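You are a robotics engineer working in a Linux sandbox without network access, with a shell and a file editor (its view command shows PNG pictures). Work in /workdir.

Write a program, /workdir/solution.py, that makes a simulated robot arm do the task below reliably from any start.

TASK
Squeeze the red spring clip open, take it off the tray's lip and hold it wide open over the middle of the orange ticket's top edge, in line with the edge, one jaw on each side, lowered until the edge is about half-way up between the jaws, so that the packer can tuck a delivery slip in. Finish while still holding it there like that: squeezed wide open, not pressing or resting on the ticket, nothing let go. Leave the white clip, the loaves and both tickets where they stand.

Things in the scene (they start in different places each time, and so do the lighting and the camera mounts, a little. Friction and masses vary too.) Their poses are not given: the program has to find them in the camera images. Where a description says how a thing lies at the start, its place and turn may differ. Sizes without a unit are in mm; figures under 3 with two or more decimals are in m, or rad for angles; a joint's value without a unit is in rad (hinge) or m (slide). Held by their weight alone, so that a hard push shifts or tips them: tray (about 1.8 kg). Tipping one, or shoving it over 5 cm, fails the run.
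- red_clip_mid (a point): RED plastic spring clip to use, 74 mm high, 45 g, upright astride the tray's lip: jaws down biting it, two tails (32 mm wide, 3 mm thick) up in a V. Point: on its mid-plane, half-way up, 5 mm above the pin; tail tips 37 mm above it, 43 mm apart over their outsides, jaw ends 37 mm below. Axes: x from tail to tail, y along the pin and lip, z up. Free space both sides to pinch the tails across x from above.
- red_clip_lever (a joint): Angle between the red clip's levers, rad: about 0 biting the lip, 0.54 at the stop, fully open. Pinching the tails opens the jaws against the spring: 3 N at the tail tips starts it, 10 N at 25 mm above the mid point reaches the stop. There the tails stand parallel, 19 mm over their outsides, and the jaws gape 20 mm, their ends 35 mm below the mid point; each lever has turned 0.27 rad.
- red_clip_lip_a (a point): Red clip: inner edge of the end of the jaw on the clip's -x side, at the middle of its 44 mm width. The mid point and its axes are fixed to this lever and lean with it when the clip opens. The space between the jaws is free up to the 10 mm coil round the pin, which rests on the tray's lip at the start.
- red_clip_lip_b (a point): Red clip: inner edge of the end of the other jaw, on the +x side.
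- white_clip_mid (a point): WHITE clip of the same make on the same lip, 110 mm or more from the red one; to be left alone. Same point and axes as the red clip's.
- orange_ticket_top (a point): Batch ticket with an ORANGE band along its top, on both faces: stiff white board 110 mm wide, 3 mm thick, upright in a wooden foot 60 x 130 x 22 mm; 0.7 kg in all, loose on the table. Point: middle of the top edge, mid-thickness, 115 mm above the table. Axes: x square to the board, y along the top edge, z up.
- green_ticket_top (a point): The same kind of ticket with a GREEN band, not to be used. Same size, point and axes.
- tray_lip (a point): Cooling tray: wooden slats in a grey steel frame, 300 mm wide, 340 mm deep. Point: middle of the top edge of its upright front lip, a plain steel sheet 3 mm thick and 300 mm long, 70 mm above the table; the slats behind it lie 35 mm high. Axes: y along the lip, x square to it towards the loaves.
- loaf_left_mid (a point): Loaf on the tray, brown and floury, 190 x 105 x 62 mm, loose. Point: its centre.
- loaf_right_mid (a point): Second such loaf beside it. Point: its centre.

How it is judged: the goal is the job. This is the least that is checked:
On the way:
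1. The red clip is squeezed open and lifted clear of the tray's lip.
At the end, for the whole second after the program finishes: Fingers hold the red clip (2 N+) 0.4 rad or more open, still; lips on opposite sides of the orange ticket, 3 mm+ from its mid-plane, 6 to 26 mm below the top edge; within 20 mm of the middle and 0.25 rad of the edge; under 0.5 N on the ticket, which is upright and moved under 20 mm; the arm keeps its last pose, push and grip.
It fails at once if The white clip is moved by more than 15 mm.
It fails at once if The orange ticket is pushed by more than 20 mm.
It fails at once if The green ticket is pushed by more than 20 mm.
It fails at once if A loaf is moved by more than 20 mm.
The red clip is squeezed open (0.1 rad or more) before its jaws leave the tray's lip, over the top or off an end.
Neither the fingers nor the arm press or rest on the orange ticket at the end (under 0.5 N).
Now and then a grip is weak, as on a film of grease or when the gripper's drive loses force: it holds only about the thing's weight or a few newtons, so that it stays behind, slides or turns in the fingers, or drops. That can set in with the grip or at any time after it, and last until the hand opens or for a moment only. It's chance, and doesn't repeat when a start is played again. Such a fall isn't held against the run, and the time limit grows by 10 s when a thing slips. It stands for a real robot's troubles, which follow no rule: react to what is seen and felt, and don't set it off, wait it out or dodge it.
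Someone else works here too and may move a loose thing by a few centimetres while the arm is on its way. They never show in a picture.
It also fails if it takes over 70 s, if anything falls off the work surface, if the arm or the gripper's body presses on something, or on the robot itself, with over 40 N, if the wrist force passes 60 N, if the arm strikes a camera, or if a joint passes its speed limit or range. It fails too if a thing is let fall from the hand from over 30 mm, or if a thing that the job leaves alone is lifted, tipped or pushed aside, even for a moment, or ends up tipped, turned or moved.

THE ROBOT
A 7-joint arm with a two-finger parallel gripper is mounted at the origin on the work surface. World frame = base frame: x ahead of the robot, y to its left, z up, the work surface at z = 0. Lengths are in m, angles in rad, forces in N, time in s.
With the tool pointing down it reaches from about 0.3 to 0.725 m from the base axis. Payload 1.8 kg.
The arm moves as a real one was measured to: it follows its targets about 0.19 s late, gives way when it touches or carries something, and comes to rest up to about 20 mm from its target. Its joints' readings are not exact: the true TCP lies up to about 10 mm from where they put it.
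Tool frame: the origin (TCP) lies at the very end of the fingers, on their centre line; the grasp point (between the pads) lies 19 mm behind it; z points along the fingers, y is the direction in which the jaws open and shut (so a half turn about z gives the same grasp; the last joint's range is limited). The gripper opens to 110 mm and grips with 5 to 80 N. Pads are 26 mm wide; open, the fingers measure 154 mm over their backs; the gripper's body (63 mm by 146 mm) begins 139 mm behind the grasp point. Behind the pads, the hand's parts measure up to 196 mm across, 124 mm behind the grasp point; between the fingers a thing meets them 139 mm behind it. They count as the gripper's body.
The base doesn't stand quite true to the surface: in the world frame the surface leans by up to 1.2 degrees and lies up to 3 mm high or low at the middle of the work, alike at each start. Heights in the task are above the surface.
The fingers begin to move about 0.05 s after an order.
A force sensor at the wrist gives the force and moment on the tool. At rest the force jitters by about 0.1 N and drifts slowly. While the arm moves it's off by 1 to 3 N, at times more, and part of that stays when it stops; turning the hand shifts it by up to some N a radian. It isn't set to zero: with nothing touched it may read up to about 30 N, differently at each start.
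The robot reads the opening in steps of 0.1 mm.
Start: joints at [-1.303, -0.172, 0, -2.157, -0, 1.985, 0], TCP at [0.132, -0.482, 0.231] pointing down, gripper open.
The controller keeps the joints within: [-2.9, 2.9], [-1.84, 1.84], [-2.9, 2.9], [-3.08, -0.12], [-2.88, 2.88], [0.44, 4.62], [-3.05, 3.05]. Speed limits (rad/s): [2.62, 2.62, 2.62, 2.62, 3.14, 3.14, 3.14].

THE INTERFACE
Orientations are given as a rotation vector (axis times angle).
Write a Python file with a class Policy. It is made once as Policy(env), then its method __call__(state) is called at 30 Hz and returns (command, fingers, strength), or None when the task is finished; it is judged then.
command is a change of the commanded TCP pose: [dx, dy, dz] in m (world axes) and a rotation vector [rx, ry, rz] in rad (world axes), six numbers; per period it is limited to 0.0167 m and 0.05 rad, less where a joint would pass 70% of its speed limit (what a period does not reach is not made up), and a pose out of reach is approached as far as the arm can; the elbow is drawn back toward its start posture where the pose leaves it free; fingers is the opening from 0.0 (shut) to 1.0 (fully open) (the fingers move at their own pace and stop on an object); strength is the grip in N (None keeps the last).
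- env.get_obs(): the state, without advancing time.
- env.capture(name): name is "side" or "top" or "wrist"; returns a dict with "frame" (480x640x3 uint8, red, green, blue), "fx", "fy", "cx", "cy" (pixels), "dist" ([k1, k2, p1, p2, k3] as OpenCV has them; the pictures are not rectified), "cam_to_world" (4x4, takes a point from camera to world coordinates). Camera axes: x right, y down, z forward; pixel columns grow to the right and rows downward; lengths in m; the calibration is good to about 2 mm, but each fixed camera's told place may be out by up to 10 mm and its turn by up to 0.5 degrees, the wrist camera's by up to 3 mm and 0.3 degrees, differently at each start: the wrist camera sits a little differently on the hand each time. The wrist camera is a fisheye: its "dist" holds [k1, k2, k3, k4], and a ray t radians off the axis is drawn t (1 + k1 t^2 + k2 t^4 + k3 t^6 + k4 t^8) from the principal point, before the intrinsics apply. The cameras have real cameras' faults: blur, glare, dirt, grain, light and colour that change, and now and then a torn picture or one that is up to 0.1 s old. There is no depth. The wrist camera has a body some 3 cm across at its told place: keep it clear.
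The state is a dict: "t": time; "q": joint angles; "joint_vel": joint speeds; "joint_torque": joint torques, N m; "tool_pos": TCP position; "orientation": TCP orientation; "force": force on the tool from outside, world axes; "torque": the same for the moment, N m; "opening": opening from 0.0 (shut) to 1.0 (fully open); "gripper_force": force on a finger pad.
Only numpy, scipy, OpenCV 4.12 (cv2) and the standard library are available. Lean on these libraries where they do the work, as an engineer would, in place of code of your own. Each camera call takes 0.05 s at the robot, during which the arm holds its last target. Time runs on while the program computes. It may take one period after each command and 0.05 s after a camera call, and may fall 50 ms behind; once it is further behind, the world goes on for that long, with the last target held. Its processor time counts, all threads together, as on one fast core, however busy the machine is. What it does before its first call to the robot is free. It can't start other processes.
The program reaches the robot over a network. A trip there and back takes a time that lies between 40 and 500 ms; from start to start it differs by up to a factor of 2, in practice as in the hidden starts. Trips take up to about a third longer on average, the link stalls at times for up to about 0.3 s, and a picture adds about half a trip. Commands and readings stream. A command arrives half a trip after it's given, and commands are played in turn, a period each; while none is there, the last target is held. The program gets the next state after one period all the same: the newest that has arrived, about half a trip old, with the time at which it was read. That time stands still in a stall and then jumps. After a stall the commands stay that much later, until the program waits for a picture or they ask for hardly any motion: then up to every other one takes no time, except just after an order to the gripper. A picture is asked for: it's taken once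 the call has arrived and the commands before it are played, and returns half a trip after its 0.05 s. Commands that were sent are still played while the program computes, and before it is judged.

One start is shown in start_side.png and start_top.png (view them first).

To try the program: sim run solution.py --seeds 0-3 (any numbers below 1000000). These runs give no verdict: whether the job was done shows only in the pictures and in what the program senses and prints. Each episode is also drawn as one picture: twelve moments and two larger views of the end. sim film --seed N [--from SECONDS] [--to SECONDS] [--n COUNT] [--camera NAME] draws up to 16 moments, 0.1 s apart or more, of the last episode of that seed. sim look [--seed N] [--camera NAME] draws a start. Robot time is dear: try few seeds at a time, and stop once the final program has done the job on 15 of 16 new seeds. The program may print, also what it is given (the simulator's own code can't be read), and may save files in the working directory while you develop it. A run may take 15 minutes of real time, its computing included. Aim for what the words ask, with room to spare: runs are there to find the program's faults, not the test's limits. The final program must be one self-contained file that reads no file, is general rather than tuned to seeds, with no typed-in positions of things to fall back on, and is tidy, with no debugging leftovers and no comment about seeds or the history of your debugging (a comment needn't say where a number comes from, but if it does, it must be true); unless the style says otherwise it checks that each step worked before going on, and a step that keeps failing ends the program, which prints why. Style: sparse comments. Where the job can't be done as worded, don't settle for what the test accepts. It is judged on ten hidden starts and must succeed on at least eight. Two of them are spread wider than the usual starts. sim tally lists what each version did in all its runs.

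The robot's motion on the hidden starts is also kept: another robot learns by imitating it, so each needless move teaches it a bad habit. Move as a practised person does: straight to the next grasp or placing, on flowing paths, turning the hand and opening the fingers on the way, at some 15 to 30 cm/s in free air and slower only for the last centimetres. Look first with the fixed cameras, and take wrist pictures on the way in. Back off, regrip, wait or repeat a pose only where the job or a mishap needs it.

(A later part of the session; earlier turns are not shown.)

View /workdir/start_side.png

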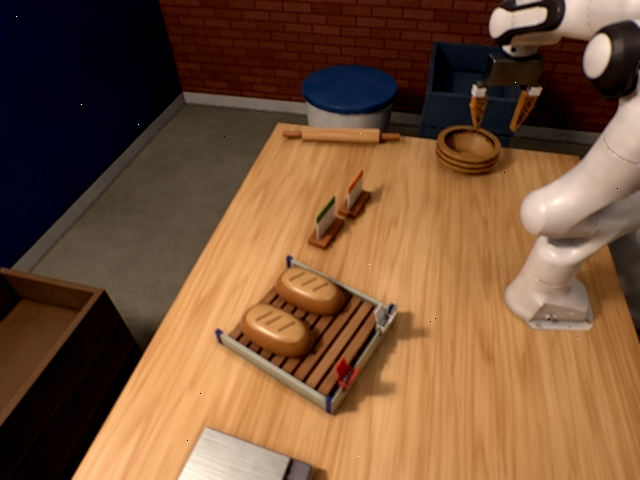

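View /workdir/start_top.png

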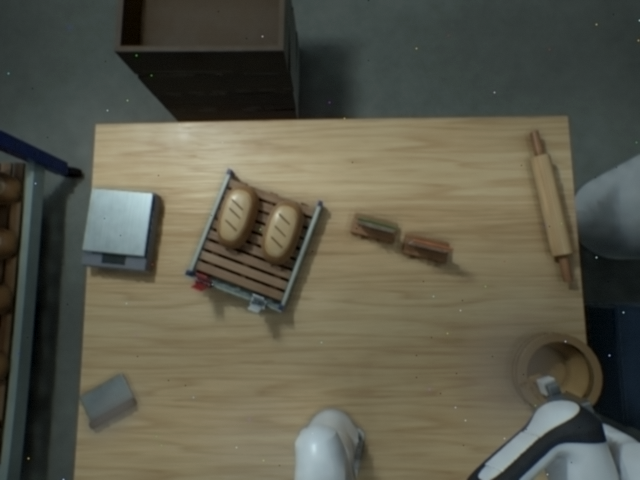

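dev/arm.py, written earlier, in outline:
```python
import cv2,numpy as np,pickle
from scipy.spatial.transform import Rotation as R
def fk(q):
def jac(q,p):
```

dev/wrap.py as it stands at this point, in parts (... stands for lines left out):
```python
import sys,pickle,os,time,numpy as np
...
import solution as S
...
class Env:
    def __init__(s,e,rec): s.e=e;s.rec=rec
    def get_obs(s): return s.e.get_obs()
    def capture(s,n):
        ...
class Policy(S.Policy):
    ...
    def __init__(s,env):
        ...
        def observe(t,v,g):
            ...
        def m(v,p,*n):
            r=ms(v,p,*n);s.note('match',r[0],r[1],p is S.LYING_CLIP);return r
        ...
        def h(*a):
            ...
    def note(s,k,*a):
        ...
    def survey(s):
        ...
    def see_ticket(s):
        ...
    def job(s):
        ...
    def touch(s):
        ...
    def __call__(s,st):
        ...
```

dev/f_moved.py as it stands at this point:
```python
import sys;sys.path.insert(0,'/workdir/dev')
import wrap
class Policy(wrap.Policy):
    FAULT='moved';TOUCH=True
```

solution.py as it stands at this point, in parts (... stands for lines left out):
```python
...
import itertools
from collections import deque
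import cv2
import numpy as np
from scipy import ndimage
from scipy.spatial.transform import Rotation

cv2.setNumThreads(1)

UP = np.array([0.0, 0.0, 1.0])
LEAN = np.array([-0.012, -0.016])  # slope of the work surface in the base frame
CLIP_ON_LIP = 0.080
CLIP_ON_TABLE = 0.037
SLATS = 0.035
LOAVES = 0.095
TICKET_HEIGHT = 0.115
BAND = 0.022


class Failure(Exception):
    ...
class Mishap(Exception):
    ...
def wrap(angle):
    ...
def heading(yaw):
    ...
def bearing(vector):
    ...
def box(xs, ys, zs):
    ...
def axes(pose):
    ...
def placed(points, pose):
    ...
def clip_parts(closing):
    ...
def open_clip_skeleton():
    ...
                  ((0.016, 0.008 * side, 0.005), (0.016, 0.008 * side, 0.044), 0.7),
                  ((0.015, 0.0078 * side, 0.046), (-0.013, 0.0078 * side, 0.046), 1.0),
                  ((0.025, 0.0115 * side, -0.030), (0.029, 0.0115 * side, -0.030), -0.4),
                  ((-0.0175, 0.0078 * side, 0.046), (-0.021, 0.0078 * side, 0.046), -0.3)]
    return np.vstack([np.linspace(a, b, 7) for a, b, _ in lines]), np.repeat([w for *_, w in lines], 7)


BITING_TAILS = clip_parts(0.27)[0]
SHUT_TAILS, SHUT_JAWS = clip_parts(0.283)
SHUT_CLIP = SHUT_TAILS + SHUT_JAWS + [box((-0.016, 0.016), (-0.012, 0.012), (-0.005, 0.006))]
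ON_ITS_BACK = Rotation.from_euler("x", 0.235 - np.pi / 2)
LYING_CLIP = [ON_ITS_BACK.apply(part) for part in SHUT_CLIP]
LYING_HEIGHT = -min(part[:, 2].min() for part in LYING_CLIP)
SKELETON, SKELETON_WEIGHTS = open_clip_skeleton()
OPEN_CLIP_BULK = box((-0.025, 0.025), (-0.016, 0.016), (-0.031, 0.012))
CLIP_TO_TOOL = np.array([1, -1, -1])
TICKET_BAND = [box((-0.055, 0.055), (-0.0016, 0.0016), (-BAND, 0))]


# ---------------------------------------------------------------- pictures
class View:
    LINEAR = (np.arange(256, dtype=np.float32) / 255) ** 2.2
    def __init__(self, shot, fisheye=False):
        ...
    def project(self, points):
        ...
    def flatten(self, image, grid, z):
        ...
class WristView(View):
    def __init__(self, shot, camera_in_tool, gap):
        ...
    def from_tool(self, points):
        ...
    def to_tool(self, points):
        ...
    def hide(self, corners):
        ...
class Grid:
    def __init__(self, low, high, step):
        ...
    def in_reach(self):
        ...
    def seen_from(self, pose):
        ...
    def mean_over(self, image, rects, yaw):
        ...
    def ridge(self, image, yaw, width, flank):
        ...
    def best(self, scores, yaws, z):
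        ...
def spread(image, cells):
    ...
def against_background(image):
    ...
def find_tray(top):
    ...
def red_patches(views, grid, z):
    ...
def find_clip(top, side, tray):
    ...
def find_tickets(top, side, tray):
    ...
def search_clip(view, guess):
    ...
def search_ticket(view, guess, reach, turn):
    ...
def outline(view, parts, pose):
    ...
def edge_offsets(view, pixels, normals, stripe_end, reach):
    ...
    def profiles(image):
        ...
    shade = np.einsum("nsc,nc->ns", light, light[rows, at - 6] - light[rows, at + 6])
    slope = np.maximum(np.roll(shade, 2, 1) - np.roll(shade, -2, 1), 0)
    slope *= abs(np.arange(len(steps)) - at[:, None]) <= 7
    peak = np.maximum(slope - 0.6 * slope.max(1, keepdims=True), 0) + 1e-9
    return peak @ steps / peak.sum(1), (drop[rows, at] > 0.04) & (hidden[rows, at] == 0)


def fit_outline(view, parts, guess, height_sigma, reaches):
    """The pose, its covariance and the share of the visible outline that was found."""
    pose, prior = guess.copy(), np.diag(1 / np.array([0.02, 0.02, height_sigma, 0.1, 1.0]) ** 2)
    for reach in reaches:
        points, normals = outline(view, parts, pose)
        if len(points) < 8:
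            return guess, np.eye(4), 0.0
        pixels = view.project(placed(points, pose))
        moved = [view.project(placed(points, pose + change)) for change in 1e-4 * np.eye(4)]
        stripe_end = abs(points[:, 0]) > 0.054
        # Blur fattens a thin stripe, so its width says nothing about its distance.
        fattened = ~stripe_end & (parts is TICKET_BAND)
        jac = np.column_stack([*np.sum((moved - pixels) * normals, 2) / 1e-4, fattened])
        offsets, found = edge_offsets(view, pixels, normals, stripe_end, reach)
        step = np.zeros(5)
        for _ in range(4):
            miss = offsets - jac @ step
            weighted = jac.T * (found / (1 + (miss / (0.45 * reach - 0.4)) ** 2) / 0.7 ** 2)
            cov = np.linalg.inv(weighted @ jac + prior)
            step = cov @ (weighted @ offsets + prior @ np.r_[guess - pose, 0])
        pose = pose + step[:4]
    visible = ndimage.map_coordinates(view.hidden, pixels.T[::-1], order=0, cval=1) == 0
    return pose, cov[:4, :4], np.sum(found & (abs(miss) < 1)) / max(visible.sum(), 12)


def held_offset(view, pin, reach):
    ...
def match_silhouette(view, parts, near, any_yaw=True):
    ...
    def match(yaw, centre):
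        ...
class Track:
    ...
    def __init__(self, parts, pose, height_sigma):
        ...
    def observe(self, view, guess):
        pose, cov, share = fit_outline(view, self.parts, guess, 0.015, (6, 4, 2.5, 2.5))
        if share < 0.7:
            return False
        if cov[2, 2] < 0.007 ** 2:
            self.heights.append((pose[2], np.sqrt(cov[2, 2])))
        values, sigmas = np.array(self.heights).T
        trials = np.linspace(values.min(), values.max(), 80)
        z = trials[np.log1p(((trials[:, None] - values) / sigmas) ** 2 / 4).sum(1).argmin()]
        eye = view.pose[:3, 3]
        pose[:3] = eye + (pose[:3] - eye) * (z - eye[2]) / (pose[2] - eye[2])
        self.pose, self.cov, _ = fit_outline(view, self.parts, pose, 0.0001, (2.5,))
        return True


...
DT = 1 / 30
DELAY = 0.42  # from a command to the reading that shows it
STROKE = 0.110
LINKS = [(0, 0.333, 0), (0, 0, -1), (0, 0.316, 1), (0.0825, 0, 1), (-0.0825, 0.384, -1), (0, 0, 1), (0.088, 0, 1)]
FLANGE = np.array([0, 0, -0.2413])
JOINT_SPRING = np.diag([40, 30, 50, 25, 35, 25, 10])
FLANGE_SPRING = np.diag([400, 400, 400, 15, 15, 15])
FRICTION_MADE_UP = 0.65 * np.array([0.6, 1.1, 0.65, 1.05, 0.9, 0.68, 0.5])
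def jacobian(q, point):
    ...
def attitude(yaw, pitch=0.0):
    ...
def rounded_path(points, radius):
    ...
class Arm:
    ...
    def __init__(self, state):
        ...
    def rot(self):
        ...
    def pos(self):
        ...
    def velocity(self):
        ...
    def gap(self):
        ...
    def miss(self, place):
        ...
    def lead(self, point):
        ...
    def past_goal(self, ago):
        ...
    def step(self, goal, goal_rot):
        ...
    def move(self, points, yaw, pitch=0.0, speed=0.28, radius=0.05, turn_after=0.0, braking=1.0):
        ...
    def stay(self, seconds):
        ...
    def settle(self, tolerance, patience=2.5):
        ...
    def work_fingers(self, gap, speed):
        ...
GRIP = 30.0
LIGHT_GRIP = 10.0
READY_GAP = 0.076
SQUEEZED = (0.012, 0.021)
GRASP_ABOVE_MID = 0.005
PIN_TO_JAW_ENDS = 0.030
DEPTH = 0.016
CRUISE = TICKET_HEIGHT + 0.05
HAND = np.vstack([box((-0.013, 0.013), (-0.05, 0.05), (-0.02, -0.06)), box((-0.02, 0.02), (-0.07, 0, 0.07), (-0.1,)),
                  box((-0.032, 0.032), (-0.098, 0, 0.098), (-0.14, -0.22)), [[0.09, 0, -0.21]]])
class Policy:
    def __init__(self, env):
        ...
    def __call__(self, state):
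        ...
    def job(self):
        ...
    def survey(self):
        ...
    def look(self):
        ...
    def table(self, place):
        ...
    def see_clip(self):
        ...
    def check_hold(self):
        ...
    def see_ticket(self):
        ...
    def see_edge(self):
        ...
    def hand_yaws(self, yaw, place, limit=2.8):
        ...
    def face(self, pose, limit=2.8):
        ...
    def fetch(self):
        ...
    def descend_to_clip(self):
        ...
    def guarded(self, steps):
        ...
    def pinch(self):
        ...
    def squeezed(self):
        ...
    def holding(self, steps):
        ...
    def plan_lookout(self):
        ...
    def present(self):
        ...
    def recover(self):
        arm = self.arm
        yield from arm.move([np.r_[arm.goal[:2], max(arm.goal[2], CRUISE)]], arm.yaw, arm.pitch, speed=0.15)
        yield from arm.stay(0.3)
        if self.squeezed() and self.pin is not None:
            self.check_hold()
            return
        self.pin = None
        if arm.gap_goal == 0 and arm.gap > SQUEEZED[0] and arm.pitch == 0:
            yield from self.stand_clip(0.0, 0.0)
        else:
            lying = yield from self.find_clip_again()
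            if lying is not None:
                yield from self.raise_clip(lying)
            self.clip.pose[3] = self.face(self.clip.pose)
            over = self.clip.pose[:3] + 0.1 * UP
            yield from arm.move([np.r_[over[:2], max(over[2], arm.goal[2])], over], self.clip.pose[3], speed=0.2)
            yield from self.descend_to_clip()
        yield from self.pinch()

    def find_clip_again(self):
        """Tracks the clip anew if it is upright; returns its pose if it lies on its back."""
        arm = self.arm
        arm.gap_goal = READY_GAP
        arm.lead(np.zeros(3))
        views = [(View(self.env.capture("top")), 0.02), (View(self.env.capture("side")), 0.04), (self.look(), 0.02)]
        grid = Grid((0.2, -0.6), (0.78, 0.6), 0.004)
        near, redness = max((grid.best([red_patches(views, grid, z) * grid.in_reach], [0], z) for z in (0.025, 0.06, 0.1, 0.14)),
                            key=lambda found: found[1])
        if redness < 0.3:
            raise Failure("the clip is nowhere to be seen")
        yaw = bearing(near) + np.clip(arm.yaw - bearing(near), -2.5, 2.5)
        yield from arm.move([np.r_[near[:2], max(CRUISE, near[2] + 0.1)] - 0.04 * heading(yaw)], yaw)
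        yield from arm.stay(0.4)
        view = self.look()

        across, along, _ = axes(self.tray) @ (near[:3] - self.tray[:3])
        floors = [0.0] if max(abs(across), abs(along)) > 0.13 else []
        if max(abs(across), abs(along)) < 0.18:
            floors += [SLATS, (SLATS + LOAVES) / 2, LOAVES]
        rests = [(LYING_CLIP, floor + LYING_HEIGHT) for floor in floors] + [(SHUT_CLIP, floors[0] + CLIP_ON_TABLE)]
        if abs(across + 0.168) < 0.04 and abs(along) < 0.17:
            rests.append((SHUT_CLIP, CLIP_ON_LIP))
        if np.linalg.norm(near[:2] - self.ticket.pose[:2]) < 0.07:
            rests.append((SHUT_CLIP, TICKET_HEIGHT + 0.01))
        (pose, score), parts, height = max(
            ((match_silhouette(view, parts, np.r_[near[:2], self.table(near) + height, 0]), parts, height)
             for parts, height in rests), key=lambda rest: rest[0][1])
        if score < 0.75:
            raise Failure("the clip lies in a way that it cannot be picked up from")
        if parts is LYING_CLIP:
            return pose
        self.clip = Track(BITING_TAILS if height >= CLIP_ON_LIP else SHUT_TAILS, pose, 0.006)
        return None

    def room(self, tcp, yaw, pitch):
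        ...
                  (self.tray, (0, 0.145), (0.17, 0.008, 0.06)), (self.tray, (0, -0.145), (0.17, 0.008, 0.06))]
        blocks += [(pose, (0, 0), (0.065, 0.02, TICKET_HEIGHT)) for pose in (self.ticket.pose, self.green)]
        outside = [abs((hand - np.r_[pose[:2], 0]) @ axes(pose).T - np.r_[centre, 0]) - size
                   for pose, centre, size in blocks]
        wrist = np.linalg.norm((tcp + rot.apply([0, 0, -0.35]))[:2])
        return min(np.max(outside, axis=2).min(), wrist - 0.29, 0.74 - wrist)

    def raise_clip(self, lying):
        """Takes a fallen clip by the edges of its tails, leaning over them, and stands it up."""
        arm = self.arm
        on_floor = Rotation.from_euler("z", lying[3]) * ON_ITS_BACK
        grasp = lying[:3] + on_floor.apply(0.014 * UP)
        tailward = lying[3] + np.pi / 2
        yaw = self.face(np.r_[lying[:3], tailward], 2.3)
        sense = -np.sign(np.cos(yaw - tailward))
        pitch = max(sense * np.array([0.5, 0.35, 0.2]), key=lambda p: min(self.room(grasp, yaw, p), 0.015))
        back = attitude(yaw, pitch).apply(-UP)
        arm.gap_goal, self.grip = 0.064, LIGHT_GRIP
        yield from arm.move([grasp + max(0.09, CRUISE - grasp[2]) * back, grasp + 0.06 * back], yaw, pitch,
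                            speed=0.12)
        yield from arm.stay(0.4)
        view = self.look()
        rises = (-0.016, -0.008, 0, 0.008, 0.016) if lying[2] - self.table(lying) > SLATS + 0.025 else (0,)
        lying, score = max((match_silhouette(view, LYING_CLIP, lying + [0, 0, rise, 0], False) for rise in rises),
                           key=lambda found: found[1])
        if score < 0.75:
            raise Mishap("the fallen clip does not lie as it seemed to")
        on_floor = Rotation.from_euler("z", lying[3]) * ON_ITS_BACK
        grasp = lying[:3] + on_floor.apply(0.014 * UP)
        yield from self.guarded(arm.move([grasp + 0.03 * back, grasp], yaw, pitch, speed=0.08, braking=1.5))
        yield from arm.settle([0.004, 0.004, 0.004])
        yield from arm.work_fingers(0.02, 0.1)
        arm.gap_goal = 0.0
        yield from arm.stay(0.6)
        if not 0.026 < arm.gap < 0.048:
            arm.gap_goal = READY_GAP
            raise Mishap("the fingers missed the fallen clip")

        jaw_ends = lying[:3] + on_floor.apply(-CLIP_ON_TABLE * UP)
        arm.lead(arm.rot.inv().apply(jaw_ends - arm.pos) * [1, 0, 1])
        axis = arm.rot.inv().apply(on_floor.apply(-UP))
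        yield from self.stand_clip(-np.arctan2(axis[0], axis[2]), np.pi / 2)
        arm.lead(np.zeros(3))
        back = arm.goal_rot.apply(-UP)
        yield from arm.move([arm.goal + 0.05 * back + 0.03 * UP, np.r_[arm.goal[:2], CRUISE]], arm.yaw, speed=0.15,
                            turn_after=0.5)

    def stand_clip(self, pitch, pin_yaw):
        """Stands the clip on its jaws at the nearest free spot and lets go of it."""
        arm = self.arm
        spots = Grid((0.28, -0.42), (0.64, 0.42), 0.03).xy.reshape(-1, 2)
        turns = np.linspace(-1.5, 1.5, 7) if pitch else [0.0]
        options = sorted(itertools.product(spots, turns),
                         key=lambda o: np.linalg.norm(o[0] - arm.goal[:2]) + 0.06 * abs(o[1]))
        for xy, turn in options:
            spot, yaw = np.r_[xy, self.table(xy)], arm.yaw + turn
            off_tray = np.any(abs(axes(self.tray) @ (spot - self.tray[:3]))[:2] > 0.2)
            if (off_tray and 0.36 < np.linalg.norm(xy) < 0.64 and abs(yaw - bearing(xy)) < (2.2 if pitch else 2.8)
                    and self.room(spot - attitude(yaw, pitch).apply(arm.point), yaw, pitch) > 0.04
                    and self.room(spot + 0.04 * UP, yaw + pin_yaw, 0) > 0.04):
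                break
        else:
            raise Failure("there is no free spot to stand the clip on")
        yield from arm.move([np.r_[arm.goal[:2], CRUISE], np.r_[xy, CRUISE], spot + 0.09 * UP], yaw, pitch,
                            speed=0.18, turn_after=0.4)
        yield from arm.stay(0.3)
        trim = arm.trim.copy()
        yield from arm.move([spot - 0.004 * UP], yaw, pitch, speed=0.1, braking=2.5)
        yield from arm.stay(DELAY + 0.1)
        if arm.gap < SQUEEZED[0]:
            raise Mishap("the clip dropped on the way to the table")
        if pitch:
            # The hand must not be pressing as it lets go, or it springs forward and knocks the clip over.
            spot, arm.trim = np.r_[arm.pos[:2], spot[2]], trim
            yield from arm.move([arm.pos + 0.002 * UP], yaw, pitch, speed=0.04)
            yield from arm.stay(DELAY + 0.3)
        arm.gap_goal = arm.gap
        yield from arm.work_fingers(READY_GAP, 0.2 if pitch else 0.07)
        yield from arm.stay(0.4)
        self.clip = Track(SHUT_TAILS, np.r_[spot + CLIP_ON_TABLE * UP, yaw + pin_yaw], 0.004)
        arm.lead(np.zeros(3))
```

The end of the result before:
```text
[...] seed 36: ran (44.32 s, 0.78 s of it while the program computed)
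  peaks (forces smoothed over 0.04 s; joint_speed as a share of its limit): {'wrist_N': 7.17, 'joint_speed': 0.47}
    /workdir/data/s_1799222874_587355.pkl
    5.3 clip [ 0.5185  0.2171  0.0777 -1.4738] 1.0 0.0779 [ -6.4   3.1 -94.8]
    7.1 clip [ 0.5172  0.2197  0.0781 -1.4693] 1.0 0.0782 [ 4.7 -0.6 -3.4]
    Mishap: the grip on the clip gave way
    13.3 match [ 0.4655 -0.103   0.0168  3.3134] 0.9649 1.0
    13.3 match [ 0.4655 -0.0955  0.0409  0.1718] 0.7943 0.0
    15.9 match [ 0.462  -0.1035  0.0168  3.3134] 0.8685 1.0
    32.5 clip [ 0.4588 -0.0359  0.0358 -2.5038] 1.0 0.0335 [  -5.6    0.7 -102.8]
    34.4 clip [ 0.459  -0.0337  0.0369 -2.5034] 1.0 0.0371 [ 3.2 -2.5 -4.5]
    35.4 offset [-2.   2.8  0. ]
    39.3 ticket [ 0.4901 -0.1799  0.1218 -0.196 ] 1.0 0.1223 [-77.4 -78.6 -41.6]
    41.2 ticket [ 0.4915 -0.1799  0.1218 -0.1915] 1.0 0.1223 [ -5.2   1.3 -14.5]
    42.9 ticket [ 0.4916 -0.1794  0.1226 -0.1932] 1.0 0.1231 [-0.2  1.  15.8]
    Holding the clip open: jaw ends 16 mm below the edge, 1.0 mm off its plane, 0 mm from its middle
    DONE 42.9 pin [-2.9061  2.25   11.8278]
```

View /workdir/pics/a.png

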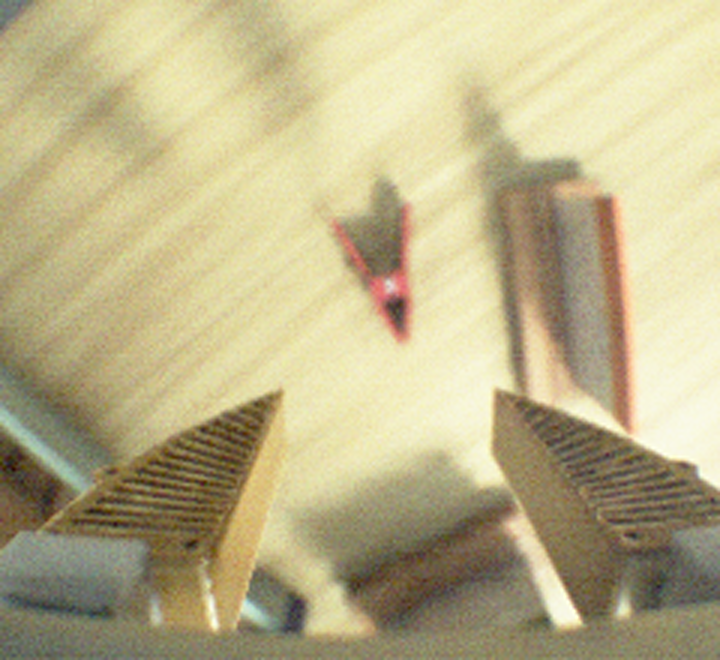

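```bash
cd /workdir; python3 - <<'E'
s=open('solution.py').read()
old=s[s.index("ON_ITS_BACK ="):s.index("SKELETON, SKELETON_W")]
s=s.replace(old,'''ON_ITS_BACK = Posture(Rotation.from_euler("x", 0.235 - np.pi / 2))
ON_ITS_SIDE = Posture(Rotation.from_euler("yz", [np.pi / 2 + 0.06, np.pi / 2]))
UPRIGHT = Posture(Rotation.identity())
''')
s=s.replace('''BITING_TAILS = clip_parts''','''class Posture:
    """A way for the shut clip to rest on a level floor; a lying clip's tails point along its local y."""

    def __init__(self, rot):
        self.rot = rot
        self.parts = [rot.apply(part) for part in SHUT_CLIP]
        self.height = -min(part[:, 2].min() for part in self.parts)

    def axis(self, pose):
        """From the jaws towards the tails."""
        return self.rot.apply(UP) @ axes(pose)


BITING_TAILS = clip_parts''')
s=s.replace('''            lying = yield from self.find_clip_again()
            if lying is not None:
                yield from self.raise_clip(lying)
''','''            posture, pose = yield from self.find_clip_again()
            if posture is UPRIGHT:
                biting = pose[2] - self.table(pose) > CLIP_ON_LIP - 0.002
                self.clip = Track(BITING_TAILS if biting else SHUT_TAILS, pose, 0.006)
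            else:
                yield from self.raise_clip(posture, pose)
''')
s=s.replace('''        """Tracks the clip anew if it is upright; returns its pose if it lies on its back."""\n''','')
old=s[s.index("        rests = [(LYING_CLIP"):s.index("    def room(")]
s=s.replace(old,'''        rests = [(posture, floor + posture.height) for floor in floors for posture in (ON_ITS_BACK, ON_ITS_SIDE)]
        rests.append((UPRIGHT, floors[0] + UPRIGHT.height))
        if abs(across + 0.168) < 0.04 and abs(along) < 0.17:
            rests.append((UPRIGHT, CLIP_ON_LIP))
        if np.linalg.norm(near[:2] - self.ticket.pose[:2]) < 0.07:
            rests.append((UPRIGHT, TICKET_HEIGHT + 0.01))
        matches = [(*match_silhouette(view, posture.parts, np.r_[near[:2], self.table(near) + height, 0]), posture)
                   for posture, height in rests]
        pose, score, posture = max(matches, key=lambda match: match[1])
        if score < 0.7:
            raise Failure("the clip lies in a way that it cannot be picked up from")
        return posture, pose

''')
old=s[s.index("    def raise_clip("):s.index("        arm.lead(np.zeros(3))\n        back = arm.goal_rot")]
s=s.replace(old,'''    def raise_clip(self, posture, pose):
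        """Takes a fallen clip by its tails, leaning over them, and stands it up."""
        arm = self.arm
        by_edges = posture is ON_ITS_BACK
        grasp = pose[:3] + 0.014 * posture.axis(pose)
        tailward = pose[3] + np.pi / 2
        yaw = self.face(np.r_[pose[:3], tailward], 2.3)
        pitches = -np.sign(np.cos(yaw - tailward)) * np.array([0.5, 0.35, 0.2] if by_edges else [0.65, 0.5, 0.35])
        pitch = max(pitches, key=lambda pitch: min(self.room(grasp, yaw, pitch), 0.015))
        back = attitude(yaw, pitch).apply(-UP)
        arm.gap_goal, self.grip = (0.064, LIGHT_GRIP) if by_edges else (READY_GAP, GRIP)
        yield from arm.move([grasp + max(0.09, CRUISE - grasp[2]) * back, grasp + 0.06 * back], yaw, pitch, speed=0.12)
        yield from arm.stay(0.4)
        view = self.look()
        on_loaf = pose[2] - self.table(pose) > SLATS + 0.03
        rises = np.linspace(-0.016, 0.016, 5) if on_loaf else [0]
        pose, score = max((match_silhouette(view, posture.parts, pose + [0, 0, rise, 0], False) for rise in rises),
                          key=lambda match: match[1])
        if score < 0.7:
            raise Mishap("the fallen clip does not lie as it seemed to")
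        axis = posture.axis(pose)
        grasp = pose[:3] + 0.014 * axis
        yield from self.guarded(arm.move([grasp + 0.03 * back, grasp], yaw, pitch, speed=0.08, braking=1.5))
        yield from arm.settle([0.004, 0.004, 0.004])
        yield from arm.work_fingers(0.01, 0.1)
        arm.gap_goal = 0.0
        yield from arm.stay(0.6)
        if not (0.024 < arm.gap < 0.048 if by_edges else self.squeezed()):
            arm.gap_goal = READY_GAP
            raise Mishap("the fingers missed the fallen clip")

        arm.lead(arm.rot.inv().apply(pose[:3] - UPRIGHT.height * axis - arm.pos) * [1, 0, 1])
        jawward = arm.rot.inv().apply(-axis)
        yield from self.stand_clip(-np.arctan2(jawward[0], jawward[2]), by_edges)
''')
s=s.replace("def stand_clip(self, pitch, pin_yaw):","def stand_clip(self, pitch=0.0, by_edges=False):").replace("self.stand_clip(0.0, 0.0)","self.stand_clip()")
s=s.replace("        spots = Grid((0.28","        pin_yaw = np.pi / 2 * by_edges\n        spots = Grid((0.28")
s=s.replace("        if pitch:\n            # The hand","        if by_edges:\n            # The hand").replace("0.2 if pitch else 0.07","0.2 if by_edges else 0.07")
s=s.replace("spot + CLIP_ON_TABLE * UP","spot + UPRIGHT.height * UP").replace("CLIP_ON_TABLE = 0.037\n","")
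open('solution.py','w').write(s)
s=open('dev/wrap.py').read().replace("p is S.LYING_CLIP","1*(p is S.ON_ITS_BACK.parts)+2*(p is S.ON_ITS_SIDE.parts)")
open('dev/wrap.py','w').write(s)
E
python3 -c "
import solution as S;print(S.UPRIGHT.height,S.ON_ITS_BACK.height,S.ON_ITS_SIDE.height,S.ON_ITS_SIDE.axis([0,0,0,0]))"
cat > dev/f_side.py <<'E'
import sys;sys.path.insert(0,'/workdir/dev')
import wrap,numpy as np
S=wrap.S
class Policy(wrap.Policy):
    def fetch(s):
        yield from super().fetch();A=s.arm;p=np.array([.40,.02,.03])
        yield from A.move([A.goal+S.UP*.12,p+S.UP*.12,p],A.yaw,1.0,speed=.2,turn_after=.5);yield from A.stay(.4)
        yield from A.work_fingers(.076,.1);yield from A.stay(.5)
        raise S.Mishap('laid on its side')
E
sim run dev/f_side.py --seeds 35,37 | cut -c1-150
```

```text
0.03743674980628605 0.012870021568342863 0.02172449080819426 [ 2.83166760e-16  9.98200540e-01 -5.99640065e-02]
seed 35: ran (47.84 s, 0.82 s of it while the program computed)
  peaks (forces smoothed over 0.04 s; joint_speed as a share of its limit): {'wrist_N': 8.23, 'joint_speed': 0.41}
  printed:
    /workdir/data/s_1799222953_837123.pkl
    5.1 clip [ 0.458   0.1475  0.0791 -1.3335] 1.0 0.0792 [-13.7   1.8 -96.4]
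    6.9 clip [ 0.4571  0.15    0.0785 -1.3215] 1.0 0.0783 [ 4.4  0.5 -6.4]
    Mishap: laid on its side
    18.7 match [0.3795 0.0815 0.0136 3.2616] 0.703 1.0
    18.7 match [0.381  0.077  0.0225 0.1418] 0.7951 2.0
    18.7 match [0.3795 0.0695 0.0382 0.    ] 0.6959 0.0
    21.1 match [0.3835 0.0765 0.0225 0.2018] 0.8312 2.0
    36.5 clip [ 0.352  -0.1252  0.0374 -1.9734] 1.0 0.0344 [  -5.9   15.8 -103.7]
    38.3 clip [ 0.3523 -0.1221  0.0372 -1.9707] 1.0 0.0371 [ 2.4  0.6 -9.1]
    39.3 offset [1.3 0.8 0. ]
    42.1 ticket [ 0.5844 -0.3254  0.1204 -0.4938] 1.0 0.1206 [-91.8 -22.2 -39. ]
    43.9 ticket [ 0.5852 -0.3263  0.1204 -0.4572] 1.0 0.1206 [ -7.1   0.4 -13.1]
    46.4 ticket [ 0.5871 -0.3252  0.1217 -0.5058] 1.0 0.1226 [-0.1  0.1 16.6]
    Holding the clip open: jaw ends 17 mm below the edge, 0.1 mm off its plane, 0 mm from its middle
    DONE 46.4 pin [-1.189   1.     17.1871]
seed 37: ran (48.42 s, 0.83 s of it while the program computed)
  peaks (forces smoothed over 0.04 s; joint_speed as a share of its limit): {'wrist_N': 16.73, 'joint_speed': 0.5}
  printed:
    /workdir/data/s_1799222953_104050.pkl
    4.7 clip [ 0.4222  0.1151  0.0777 -1.6329] 1.0 0.0772 [-12.2   3.3 -99.4]
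    6.5 clip [ 0.4218  0.118   0.0779 -1.6328] 1.0 0.0779 [ 5.3 -0.3 -6.1]
    Mishap: laid on its side
    17.8 match [0.3855 0.091  0.012  3.1416] 0.6988 1.0
    17.8 match [ 0.384   0.085   0.0208 -0.03  ] 0.8061 2.0
    17.8 match [0.381  0.076  0.0365 2.9098] 0.6613 0.0
    17.8 match [0.381  0.0745 0.0791 2.8798] 0.6506 0.0
    20.2 match [ 0.385   0.0845  0.0208 -0.03  ] 0.8332 2.0
    38.4 clip [ 0.3692 -0.0066  0.0358 -2.0912] 1.0 0.0345 [  -5.9    5.4 -101.3]
    40.2 clip [ 0.369  -0.0036  0.0357 -2.1065] 1.0 0.0356 [ 4.  -1.3 -8.8]
    43.5 ticket [ 0.4984 -0.2924  0.1249 -0.9333] 1.0 0.1259 [-92.9 -18.6 -35.1]
    45.4 ticket [ 0.4988 -0.2918  0.1249 -0.9357] 1.0 0.1259 [ -2.8   0.7 -13.6]
    47.0 ticket [ 0.4987 -0.2916  0.1217 -0.9345] 1.0 0.1209 [ 0.8 -1.7 12.1]
    Holding the clip open: jaw ends 12 mm below the edge, 1.7 mm off its plane, 1 mm from its middle
    DONE 47.0 pin [-3.0769  0.625  15.8989]
seed 35 drawn, picture: /workdir/pics/film_56_35.png
seed 37 drawn, picture: /workdir/pics/film_56_37.png
2 run
```

```bash
cd /workdir; python3 - <<'E'
s=open('solution.py').read()
s=s.replace("def fit_outline(view, parts, guess, height_sigma, reaches):","def fit_outline(view, parts, guess, height_sigma, yaw_sigma, reaches):").replace("height_sigma, 0.1, 1.0]","height_sigma, yaw_sigma, 1.0]")
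s=s.replace("        pose, cov, share = fit_outline(view, self.parts, guess, 0.015, (6, 4, 2.5, 2.5))","        yaw_sigma = np.clip(2 * np.sqrt(self.cov[3, 3]), 0.02, 0.1)\n        pose, cov, share = fit_outline(view, self.parts, guess, 0.015, yaw_sigma, (6, 4, 2.5, 2.5))").replace("pose, 0.0001, (2.5,))","pose, 0.0001, yaw_sigma, (2.5,))")
open('solution.py','w').write(s)
E
python3 dev/t_off.py | sed 's/\[[^]]*\]//g' | grep -c "t0\|c0"; awk 'length>120{print FILENAME": "FNR}' solution.py; wc -l solution.py; sed -n '/^def edge_offsets/,/^def held_offset/p;/^# -* the job/,$p' solution.py
```

```text
0
solution.py: 306
solution.py: 311
solution.py: 831
942 solution.py
def edge_offsets(view, pixels, normals, stripe_end, reach):
    """How far out along each normal the warm colour ends, and whether such an edge was seen."""
    steps = np.arange(-reach - 3, reach + 3.01, 0.25)
    lines = (pixels[:, None] + steps[None, :, None] * normals[:, None]).astype(np.float32)
    aside = (4 * normals[:, None, ::-1] * [1, -1]).astype(np.float32)
    hidden, *beside = (cv2.remap(view.hidden, lines + k * aside, None, cv2.INTER_NEAREST, borderValue=1) for k in (0, 2, -2))
    flanked = stripe_end & ~np.any(beside, axis=(0, 2))

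    def profiles(image):
        """A stripe's end is told from an edge behind it by its contrast with its flanks."""
        middle, left, right = (cv2.remap(image, at, None, cv2.INTER_CUBIC) for at in (lines, lines + aside, lines - aside))
        middle[flanked] -= (left + right)[flanked] / 2
        return middle

    glow, light = profiles(view.glow), profiles(view.light)
    drop = (np.roll(glow, 4, 1) - np.roll(glow, -4, 1)) * (abs(steps) <= reach)
    rows, at = np.arange(len(pixels)), np.clip(drop.argmax(1), 12, len(steps) - 13)
    # The edge is placed in linear light, where blur does not shift it.
    shade = np.einsum("nsc,nc->ns", light, light[rows, at - 6] - light[rows, at + 6])
    slope = np.maximum(np.roll(shade, 2, 1) - np.roll(shade, -2, 1), 0)
    slope *= abs(np.arange(len(steps)) - at[:, None]) <= 7
    peak = np.maximum(slope - 0.6 * slope.max(1, keepdims=True), 0) + 1e-9
    return peak @ steps / peak.sum(1), (drop[rows, at] > 0.04) & (hidden[rows, at] == 0)


def fit_outline(view, parts, guess, height_sigma, yaw_sigma, reaches):
    """The pose, its covariance and the share of the visible outline that was found."""
    pose, prior = guess.copy(), np.diag(1 / np.array([0.02, 0.02, height_sigma, yaw_sigma, 1.0]) ** 2)
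    for reach in reaches:
        points, normals = outline(view, parts, pose)
        if len(points) < 8:
            return guess, np.eye(4), 0.0
        pixels = view.project(placed(points, pose))
        moved = [view.project(placed(points, pose + change)) for change in 1e-4 * np.eye(4)]
        stripe_end = abs(points[:, 0]) > 0.054
        # Blur fattens a thin stripe, so its width says nothing about its distance.
        fattened = ~stripe_end & (parts is TICKET_BAND)
        jac = np.column_stack([*np.sum((moved - pixels) * normals, 2) / 1e-4, fattened])
        offsets, found = edge_offsets(view, pixels, normals, stripe_end, reach)
        step = np.zeros(5)
        for _ in range(4):
            miss = offsets - jac @ step
            weighted = jac.T * (found / (1 + (miss / (0.45 * reach - 0.4)) ** 2) / 0.7 ** 2)
            cov = np.linalg.inv(weighted @ jac + prior)
            step = cov @ (weighted @ offsets + prior @ np.r_[guess - pose, 0])
        pose = pose + step[:4]
    visible = ndimage.map_coordinates(view.hidden, pixels.T[::-1], order=0, cval=1) == 0
    return pose, cov[:4, :4], np.sum(found & (abs(miss) < 1)) / max(visible.sum(), 12)


def held_offset(view, pin, reach):
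# ---------------------------------------------------------------- the job

GRIP = 30.0
LIGHT_GRIP = 10.0
READY_GAP = 0.076
SQUEEZED = (0.012, 0.021)
GRASP_ABOVE_MID = 0.005
PIN_TO_JAW_ENDS = 0.030
DEPTH = 0.016
CRUISE = TICKET_HEIGHT + 0.05
HAND = np.vstack([box((-0.013, 0.013), (-0.05, 0.05), (-0.02, -0.06)), box((-0.02, 0.02), (-0.07, 0, 0.07), (-0.1,)),
                  box((-0.032, 0.032), (-0.098, 0, 0.098), (-0.14, -0.22)), [[0.09, 0, -0.21]]])


class Policy:
    def __init__(self, env):
        self.env = env
        self.arm = Arm(env.get_obs())
        self.table_point = np.array([0.55, 0.0, 0.0])
        self.camera_in_tool = self.tray = self.green = self.clip = self.ticket = None
        self.pin = None  # the held clip's pin in the tool frame
        self.grip = GRIP
        self.steps = self.job()

    def __call__(self, state):
        self.arm.state = state
        try:
            command = next(self.steps, None)
        except Failure as failure:
            print("Giving up:", failure)
            return None
        return None if command is None else (command, self.arm.gap_goal / STROKE, self.grip)

    def job(self):
        self.survey()
        get_hold = self.fetch()
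        for _ in range(5):
            try:
                yield from get_hold
                yield from self.holding(self.present())
                return
            except Mishap as mishap:
                print("Mishap:", mishap)
                if self.arm.state["t"] > 58:
                    raise Failure("no time is left for another try") from None
                get_hold = self.recover()
        raise Failure("too many mishaps")

    # Looking

    def survey(self):
        tool = np.eye(4)
        tool[:3, :3], tool[:3, 3] = self.arm.rot.as_matrix(), self.arm.pos
        self.camera_in_tool = np.linalg.inv(tool) @ self.env.capture("wrist")["cam_to_world"]
        for _ in range(3):
            top, side = View(self.env.capture("top")), View(self.env.capture("side"))
            self.tray = find_tray(top)
            clip, redness = find_clip(top, side, self.tray)
            ticket, likeness, self.green = find_tickets(top, side, self.tray)
            if redness > 0.25 and likeness > 0.6:
                clip[2] += self.table(clip)
                self.clip, self.ticket = Track(BITING_TAILS, clip, 0.006), Track(TICKET_BAND, ticket, 0.01)
                return
        raise Failure("the fixed cameras do not show both the red clip and the orange ticket")

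    def look(self):
        shot = self.env.capture("wrist")
        self.arm.state = self.env.get_obs()
        return WristView(shot, self.camera_in_tool, self.arm.gap)

    def table(self, place):
        return self.table_point[2] + LEAN @ (place[:2] - self.table_point[:2])

    def see_clip(self):
        for _ in range(2):
            view = self.look()
            guess, redness = search_clip(view, self.clip.pose)
            if redness > 0.08 and self.clip.observe(view, guess):
                return
        raise Mishap("the clip is not standing where it was expected")

    def check_hold(self):
        """A wrist picture with the held clip masked, provided that it still sits as it was gripped."""
        for _ in range(2):
            view = self.look()
            offset = held_offset(view, self.pin, (0.014, 0.002))
            if abs(offset[0]) < 0.002:
                self.pin[1] += offset[1] / 2
                self.arm.lead(self.pin + PIN_TO_JAW_ENDS * UP)
                view.hide(self.pin + OPEN_CLIP_BULK * CLIP_TO_TOOL)
                return view
        self.pin = None
        raise Mishap("the clip has shifted in the fingers")

    def see_ticket(self):
        for reach, turn, least in ((0.09, 0.5, 0.12), (0.09, 1.0, 0.12), (0.3, 1.55, 0.06)):
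            view = self.check_hold()
            guess, stripe = search_ticket(view, self.ticket.pose, reach, turn)
            if stripe > least and self.ticket.observe(view, guess):
                return
        raise Failure("the wrist camera does not find the orange ticket")

    def see_edge(self):
        """Where the jaw ends are relative to the middle of the top edge: along it, across it, below it."""
        ticket = self.ticket
        for _ in range(2):
            if ticket.observe(self.check_hold(), ticket.pose) and np.trace(ticket.cov[:2, :2]) < 0.008 ** 2:
                return self.arm.miss(ticket.pose[:3])
        raise Mishap("the ticket's edge is not under the clip")

    # Taking the clip

    def hand_yaws(self, yaw, place, limit=2.8):
        """Those of the two equal ways to line the hand up that the last joint allows."""
        turns = [wrap(yaw + half - bearing(place)) for half in (0, np.pi)]
        return [bearing(place) + turn for turn in turns if abs(turn) < limit]

    def face(self, pose, limit=2.8):
        return min(self.hand_yaws(pose[3], pose, limit), key=lambda yaw: abs(yaw - self.arm.yaw))

    def fetch(self):
        arm, clip = self.arm, self.clip
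        clip.pose[3] = self.face(clip.pose, 2.7)
        surveyed, over = clip.pose.copy(), clip.pose[:3] + 0.1 * UP
        via = (arm.goal + over) / 2
        via[:2] *= max(1, 0.46 / np.linalg.norm(via[:2]))
        via[2] = arm.goal[2]
        arm.gap_goal = READY_GAP
        yield from arm.move([via, over], clip.pose[3], radius=0.5)
        yield from self.descend_to_clip()
        yield from self.pinch()
        self.tray[:2] += clip.pose[:2] - surveyed[:2]
        self.table_point = clip.pose[:3] - CLIP_ON_LIP * UP

    def descend_to_clip(self):
        arm, clip = self.arm, self.clip
        yield from arm.stay(0.1)
        self.see_clip()
        # Aimed a little high: the arm sags as it comes down.
        grasp = clip.pose[:3] + (GRASP_ABOVE_MID + 0.002) * UP
        yield from self.guarded(arm.move([grasp + 0.05 * UP, grasp], clip.pose[3], speed=0.16, braking=1.8))
        yield from arm.stay(0.15)

    def guarded(self, steps):
        start = self.arm.state["force"][2]
        for command in steps:
            if self.arm.state["force"][2] - start > 9:
                raise Mishap("the hand met something on its way down")
            yield command

    def pinch(self):
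        arm, clip = self.arm, self.clip
        self.grip = GRIP
        for _ in range(4):
            self.see_clip()
            grasp = clip.pose[:3] + GRASP_ABOVE_MID * UP
            miss = abs(arm.miss(grasp))
            if np.any(miss > [0.008, 0.005, 0.006]) or abs(clip.pose[3] - arm.yaw) > 0.1:
                yield from arm.move([grasp], clip.pose[3], speed=0.08)
                yield from arm.settle([0.004, 0.003, 0.004])
                if miss.max() > 0.012:
                    continue
            yield from arm.work_fingers(0.046, 0.22)
            yield from arm.work_fingers(0.008, 0.11)
            arm.gap_goal = 0.0
            yield from arm.stay(0.2)
            view = self.look()
            if arm.gap > SQUEEZED[1]:
                yield from arm.stay(0.3)
                view = self.look()
            if self.squeezed():
                pin = view.to_tool(clip.pose[:3] - 0.005 * UP) * [1, 0, 1]
                self.pin = pin + held_offset(view, pin, (0.006, 0.006))
                arm.lead(self.pin + PIN_TO_JAW_ENDS * UP)
                return
            print("Mishap: the squeeze did not open the clip")
            yield from arm.work_fingers(READY_GAP, 0.11)
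            yield from arm.stay(0.3)
        raise Failure("the clip cannot be squeezed open")

    def squeezed(self):
        return SQUEEZED[0] < self.arm.gap < SQUEEZED[1] and self.arm.state["gripper_force"] > 2

    # Holding it over the ticket

    def holding(self, steps):
        for command in steps:
            if not self.squeezed():
                raise Mishap("the grip on the clip gave way")
            yield command

    def plan_lookout(self):
        """The hand's yaw and a place on the way from which the camera sees the whole ticket ahead of the clip."""
        top = self.ticket.pose
        way = top[:2] - self.arm.goal[:2]
        plans = []
        for yaw in self.hand_yaws(top[3], top, 2.6):
            swerve = wrap(bearing(way) - yaw) * min(1, np.linalg.norm(way) / 0.1)
            for slant in np.linspace(-0.8, 0.8, 9):
                place = top[:3] - 0.1 * heading(yaw + slant) + 0.045 * UP
                awkward = max(0, abs(np.linalg.norm(place[:2]) - 0.515) - 0.175)
                plans.append((abs(swerve - slant) + 0.6 * abs(yaw - self.arm.yaw) + 60 * awkward, yaw, place))
        return min(plans, key=lambda plan: plan[0])[1:]

    def present(self):
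        arm = self.arm
        pose = self.ticket.pose
        pose[2] = self.table(pose) + TICKET_HEIGHT
        ticket = self.ticket = Track(TICKET_BAND, pose, 0.004)
        ticket.pose[3], lookout = self.plan_lookout()
        lifted = np.r_[arm.goal[:2], max(lookout[2], arm.goal[2])]
        yield from arm.move([lifted, lookout], ticket.pose[3], speed=0.25, radius=0.06, turn_after=0.45)
        yield from arm.stay(0.15)
        self.see_ticket()

        top = ticket.pose[:3]
        yield from arm.move([top + 0.04 * UP, top + 0.018 * UP], ticket.pose[3], speed=0.18, radius=0.04, braking=1.3)
        yield from arm.stay(0.2)
        if abs(self.see_edge()[1]) > 0.004 or abs(ticket.pose[3] - arm.yaw) > 0.08:
            yield from arm.move([ticket.pose[:3] + 0.012 * UP], ticket.pose[3], speed=0.05)
            yield from arm.settle([0.01, 0.0025, 0.006])

        free = arm.state["force"]
        top = ticket.pose[:3]
        yield from self.guarded(arm.move([top + 0.006 * UP, top - DEPTH * UP], ticket.pose[3], speed=0.045))
        for _ in range(3):
            yield from arm.settle([0.006, 0.002, 0.003])
            along, across, below = self.see_edge()
            miss = abs(np.array([along, across, below - DEPTH]))
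            if miss[1] > 0.008 or np.linalg.norm(arm.state["force"] - free) > 4:
                raise Mishap("the clip is touching the ticket")
            if np.all(miss < [0.01, 0.003, 0.004]) and self.squeezed():
                print(f"Holding the clip open: jaw ends {below * 1e3:.0f} mm below the edge, "
                      f"{miss[1] * 1e3:.1f} mm off its plane, {miss[0] * 1e3:.0f} mm from its middle")
                return
            yield from arm.move([ticket.pose[:3] - DEPTH * UP], arm.yaw, speed=0.03)
            yield from arm.stay(DELAY)
        raise Mishap("the clip does not come to rest astride the edge")

    # Mishaps

    def recover(self):
        arm = self.arm
        yield from arm.move([np.r_[arm.goal[:2], max(arm.goal[2], CRUISE)]], arm.yaw, arm.pitch, speed=0.15)
        yield from arm.stay(0.3)
        if self.squeezed() and self.pin is not None:
            self.check_hold()
            return
        self.pin = None
        if arm.gap_goal == 0 and arm.gap > SQUEEZED[0] and arm.pitch == 0:
            yield from self.stand_clip()
        else:
            posture, pose = yield from self.find_clip_again()
            if posture is UPRIGHT:
                biting = pose[2] - self.table(pose) > CLIP_ON_LIP - 0.002
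                self.clip = Track(BITING_TAILS if biting else SHUT_TAILS, pose, 0.006)
            else:
                yield from self.raise_clip(posture, pose)
            self.clip.pose[3] = self.face(self.clip.pose)
            over = self.clip.pose[:3] + 0.1 * UP
            yield from arm.move([np.r_[over[:2], max(over[2], arm.goal[2])], over], self.clip.pose[3], speed=0.2)
            yield from self.descend_to_clip()
        yield from self.pinch()

    def find_clip_again(self):
        arm = self.arm
        arm.gap_goal = READY_GAP
        arm.lead(np.zeros(3))
        views = [(View(self.env.capture("top")), 0.02), (View(self.env.capture("side")), 0.04), (self.look(), 0.02)]
        grid = Grid((0.2, -0.6), (0.78, 0.6), 0.004)
        near, redness = max((grid.best([red_patches(views, grid, z) * grid.in_reach], [0], z) for z in (0.025, 0.06, 0.1, 0.14)),
                            key=lambda found: found[1])
        if redness < 0.3:
            raise Failure("the clip is nowhere to be seen")
        yaw = bearing(near) + np.clip(arm.yaw - bearing(near), -2.5, 2.5)
        yield from arm.move([np.r_[near[:2], max(CRUISE, near[2] + 0.1)] - 0.04 * heading(yaw)], yaw)
        yield from arm.stay(0.4)
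        view = self.look()

        across, along, _ = axes(self.tray) @ (near[:3] - self.tray[:3])
        floors = [0.0] if max(abs(across), abs(along)) > 0.13 else []
        if max(abs(across), abs(along)) < 0.18:
            floors += [SLATS, (SLATS + LOAVES) / 2, LOAVES]
        rests = [(posture, floor + posture.height) for floor in floors for posture in (ON_ITS_BACK, ON_ITS_SIDE)]
        rests.append((UPRIGHT, floors[0] + UPRIGHT.height))
        if abs(across + 0.168) < 0.04 and abs(along) < 0.17:
            rests.append((UPRIGHT, CLIP_ON_LIP))
        if np.linalg.norm(near[:2] - self.ticket.pose[:2]) < 0.07:
            rests.append((UPRIGHT, TICKET_HEIGHT + 0.01))
        matches = [(*match_silhouette(view, posture.parts, np.r_[near[:2], self.table(near) + height, 0]), posture)
                   for posture, height in rests]
        pose, score, posture = max(matches, key=lambda match: match[1])
        if score < 0.7:
            raise Failure("the clip lies in a way that it cannot be picked up from")
        return posture, pose

    def room(self, tcp, yaw, pitch):
        """The hand's least distance from the tray and the tickets, or from the ends of the arm's range."""
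        rot = attitude(yaw, pitch)
        hand = tcp + rot.apply(HAND)
        blocks = [(self.tray, (-0.168, 0), (0.01, 0.15, 0.08)), (self.tray, (0.06, 0), (0.11, 0.15, 0.1)),
                  (self.tray, (0, 0.145), (0.17, 0.008, 0.06)), (self.tray, (0, -0.145), (0.17, 0.008, 0.06))]
        blocks += [(pose, (0, 0), (0.065, 0.02, TICKET_HEIGHT)) for pose in (self.ticket.pose, self.green)]
        outside = [abs((hand - np.r_[pose[:2], 0]) @ axes(pose).T - np.r_[centre, 0]) - size
                   for pose, centre, size in blocks]
        wrist = np.linalg.norm((tcp + rot.apply([0, 0, -0.35]))[:2])
        return min(np.max(outside, axis=2).min(), wrist - 0.29, 0.74 - wrist)

    def raise_clip(self, posture, pose):
        """Takes a fallen clip by its tails, leaning over them, and stands it up."""
        arm = self.arm
        by_edges = posture is ON_ITS_BACK
        grasp = pose[:3] + 0.014 * posture.axis(pose)
        tailward = pose[3] + np.pi / 2
        yaw = self.face(np.r_[pose[:3], tailward], 2.3)
        pitches = -np.sign(np.cos(yaw - tailward)) * np.array([0.5, 0.35, 0.2] if by_edges else [0.65, 0.5, 0.35])
        pitch = max(pitches, key=lambda pitch: min(self.room(grasp, yaw, pitch), 0.015))
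        back = attitude(yaw, pitch).apply(-UP)
        arm.gap_goal, self.grip = (0.064, LIGHT_GRIP) if by_edges else (READY_GAP, GRIP)
        yield from arm.move([grasp + max(0.09, CRUISE - grasp[2]) * back, grasp + 0.06 * back], yaw, pitch, speed=0.12)
        yield from arm.stay(0.4)
        view = self.look()
        on_loaf = pose[2] - self.table(pose) > SLATS + 0.03
        rises = np.linspace(-0.016, 0.016, 5) if on_loaf else [0]
        pose, score = max((match_silhouette(view, posture.parts, pose + [0, 0, rise, 0], False) for rise in rises),
                          key=lambda match: match[1])
        if score < 0.7:
            raise Mishap("the fallen clip does not lie as it seemed to")
        axis = posture.axis(pose)
        grasp = pose[:3] + 0.014 * axis
        yield from self.guarded(arm.move([grasp + 0.03 * back, grasp], yaw, pitch, speed=0.08, braking=1.5))
        yield from arm.settle([0.004, 0.004, 0.004])
        yield from arm.work_fingers(0.01, 0.1)
        arm.gap_goal = 0.0
        yield from arm.stay(0.6)
        if not (0.024 < arm.gap < 0.048 if by_edges else self.squeezed()):
            arm.gap_goal = READY_GAP
            raise Mishap("the fingers missed the fallen clip")

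        arm.lead(arm.rot.inv().apply(pose[:3] - UPRIGHT.height * axis - arm.pos) * [1, 0, 1])
        jawward = arm.rot.inv().apply(-axis)
        yield from self.stand_clip(-np.arctan2(jawward[0], jawward[2]), by_edges)
        arm.lead(np.zeros(3))
        back = arm.goal_rot.apply(-UP)
        yield from arm.move([arm.goal + 0.05 * back + 0.03 * UP, np.r_[arm.goal[:2], CRUISE]], arm.yaw, speed=0.15,
                            turn_after=0.5)

    def stand_clip(self, pitch=0.0, by_edges=False):
        """Stands the clip on its jaws at the nearest free spot and lets go of it."""
        arm = self.arm
        pin_yaw = np.pi / 2 * by_edges
        spots = Grid((0.28, -0.42), (0.64, 0.42), 0.03).xy.reshape(-1, 2)
        turns = np.linspace(-1.5, 1.5, 7) if pitch else [0.0]
        options = sorted(itertools.product(spots, turns),
                         key=lambda o: np.linalg.norm(o[0] - arm.goal[:2]) + 0.06 * abs(o[1]))
        for xy, turn in options:
            spot, yaw = np.r_[xy, self.table(xy)], arm.yaw + turn
            off_tray = np.any(abs(axes(self.tray) @ (spot - self.tray[:3]))[:2] > 0.2)
            if (off_tray and 0.36 < np.linalg.norm(xy) < 0.64 and abs(yaw - bearing(xy)) < (2.2 if pitch else 2.8)
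                    and self.room(spot - attitude(yaw, pitch).apply(arm.point), yaw, pitch) > 0.04
                    and self.room(spot + 0.04 * UP, yaw + pin_yaw, 0) > 0.04):
                break
        else:
            raise Failure("there is no free spot to stand the clip on")
        yield from arm.move([np.r_[arm.goal[:2], CRUISE], np.r_[xy, CRUISE], spot + 0.09 * UP], yaw, pitch,
                            speed=0.18, turn_after=0.4)
        yield from arm.stay(0.3)
        trim = arm.trim.copy()
        yield from arm.move([spot - 0.004 * UP], yaw, pitch, speed=0.1, braking=2.5)
        yield from arm.stay(DELAY + 0.1)
        if arm.gap < SQUEEZED[0]:
            raise Mishap("the clip dropped on the way to the table")
        if by_edges:
            # The hand must not be pressing as it lets go, or it springs forward and knocks the clip over.
            spot, arm.trim = np.r_[arm.pos[:2], spot[2]], trim
            yield from arm.move([arm.pos + 0.002 * UP], yaw, pitch, speed=0.04)
            yield from arm.stay(DELAY + 0.3)
        arm.gap_goal = arm.gap
        yield from arm.work_fingers(READY_GAP, 0.2 if by_edges else 0.07)
        yield from arm.stay(0.4)
        self.clip = Track(SHUT_TAILS, np.r_[spot + UPRIGHT.height * UP, yaw + pin_yaw], 0.004)
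        arm.lead(np.zeros(3))
```

```bash
cd /workdir; python3 - <<'E'
s=open('solution.py').read()
s=s.replace('''    hidden, *beside = (cv2.remap(view.hidden, lines + k * aside, None, cv2.INTER_NEAREST, borderValue=1) for k in (0, 2, -2))
''','''    hidden, *beside = (cv2.remap(view.hidden, lines + k * aside, None, cv2.INTER_NEAREST, borderValue=1)
                       for k in (0, 2, -2))
''').replace("(cv2.remap(image, at, None, cv2.INTER_CUBIC) for at in (lines, lines + aside, lines - aside))","(cv2.remap(image, lines + k * aside, None, cv2.INTER_CUBIC) for k in (0, 1, -1))")
s=s.replace('''        near, redness = max((grid.best([red_patches(views, grid, z) * grid.in_reach], [0], z) for z in (0.025, 0.06, 0.1, 0.14)),
                            key=lambda found: found[1])''','''        patches = [grid.best([red_patches(views, grid, z) * grid.in_reach], [0], z) for z in (0.025, 0.06, 0.1, 0.14)]
        near, redness = max(patches, key=lambda patch: patch[1])''')
open('solution.py','w').write(s)
E
awk 'length>120' solution.py; python3 dev/t_off.py | grep -c "t0\|c0"; sim run solution.py --seeds 100-107 | grep -v "printed\|drawn"
```

```text
0
seed 100: ran (15.9 s, 0.6 s of it while the program computed)
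  peaks (forces smoothed over 0.04 s; joint_speed as a share of its limit): {'wrist_N': 4.45, 'joint_speed': 0.28}
    Holding the clip open: jaw ends 13 mm below the edge, 0.7 mm off its plane, 0 mm from its middle
seed 101: ran (15.17 s, 0.58 s of it while the program computed)
  peaks (forces smoothed over 0.04 s; joint_speed as a share of its limit): {'wrist_N': 5.3, 'joint_speed': 0.26}
    Holding the clip open: jaw ends 16 mm below the edge, 1.1 mm off its plane, 1 mm from its middle
seed 102: ran (17.1 s, 0.62 s of it while the program computed)
  peaks (forces smoothed over 0.04 s; joint_speed as a share of its limit): {'wrist_N': 5.63, 'joint_speed': 0.5}
    Holding the clip open: jaw ends 16 mm below the edge, 0.1 mm off its plane, 1 mm from its middle
seed 103: ran (15.41 s, 0.6 s of it while the program computed)
  peaks (forces smoothed over 0.04 s; joint_speed as a share of its limit): {'wrist_N': 3.27, 'joint_speed': 0.27}
    Holding the clip open: jaw ends 18 mm below the edge, 0.3 mm off its plane, 2 mm from its middle
seed 104: ran (15.18 s, 0.61 s of it while the program computed)
  peaks (forces smoothed over 0.04 s; joint_speed as a share of its limit): {'wrist_N': 7.15, 'joint_speed': 0.27}
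    Holding the clip open: jaw ends 16 mm below the edge, 0.7 mm off its plane, 0 mm from its middle
seed 105: ran (14.94 s, 0.62 s of it while the program computed)
  peaks (forces smoothed over 0.04 s; joint_speed as a share of its limit): {'wrist_N': 6.29, 'joint_speed': 0.48}
    Holding the clip open: jaw ends 15 mm below the edge, 0.0 mm off its plane, 1 mm from its middle
seed 106: ran (16.49 s, 0.59 s of it while the program computed)
  peaks (forces smoothed over 0.04 s; joint_speed as a share of its limit): {'wrist_N': 6.12, 'joint_speed': 0.23}
    Holding the clip open: jaw ends 14 mm below the edge, 1.4 mm off its plane, 2 mm from its middle
seed 107: ran (14.72 s, 0.57 s of it while the program computed)
  peaks (forces smoothed over 0.04 s; joint_speed as a share of its limit): {'wrist_N': 9.23, 'joint_speed': 0.43}
    Holding the clip open: jaw ends 17 mm below the edge, 0.2 mm off its plane, 0 mm from its middle
8 run
```

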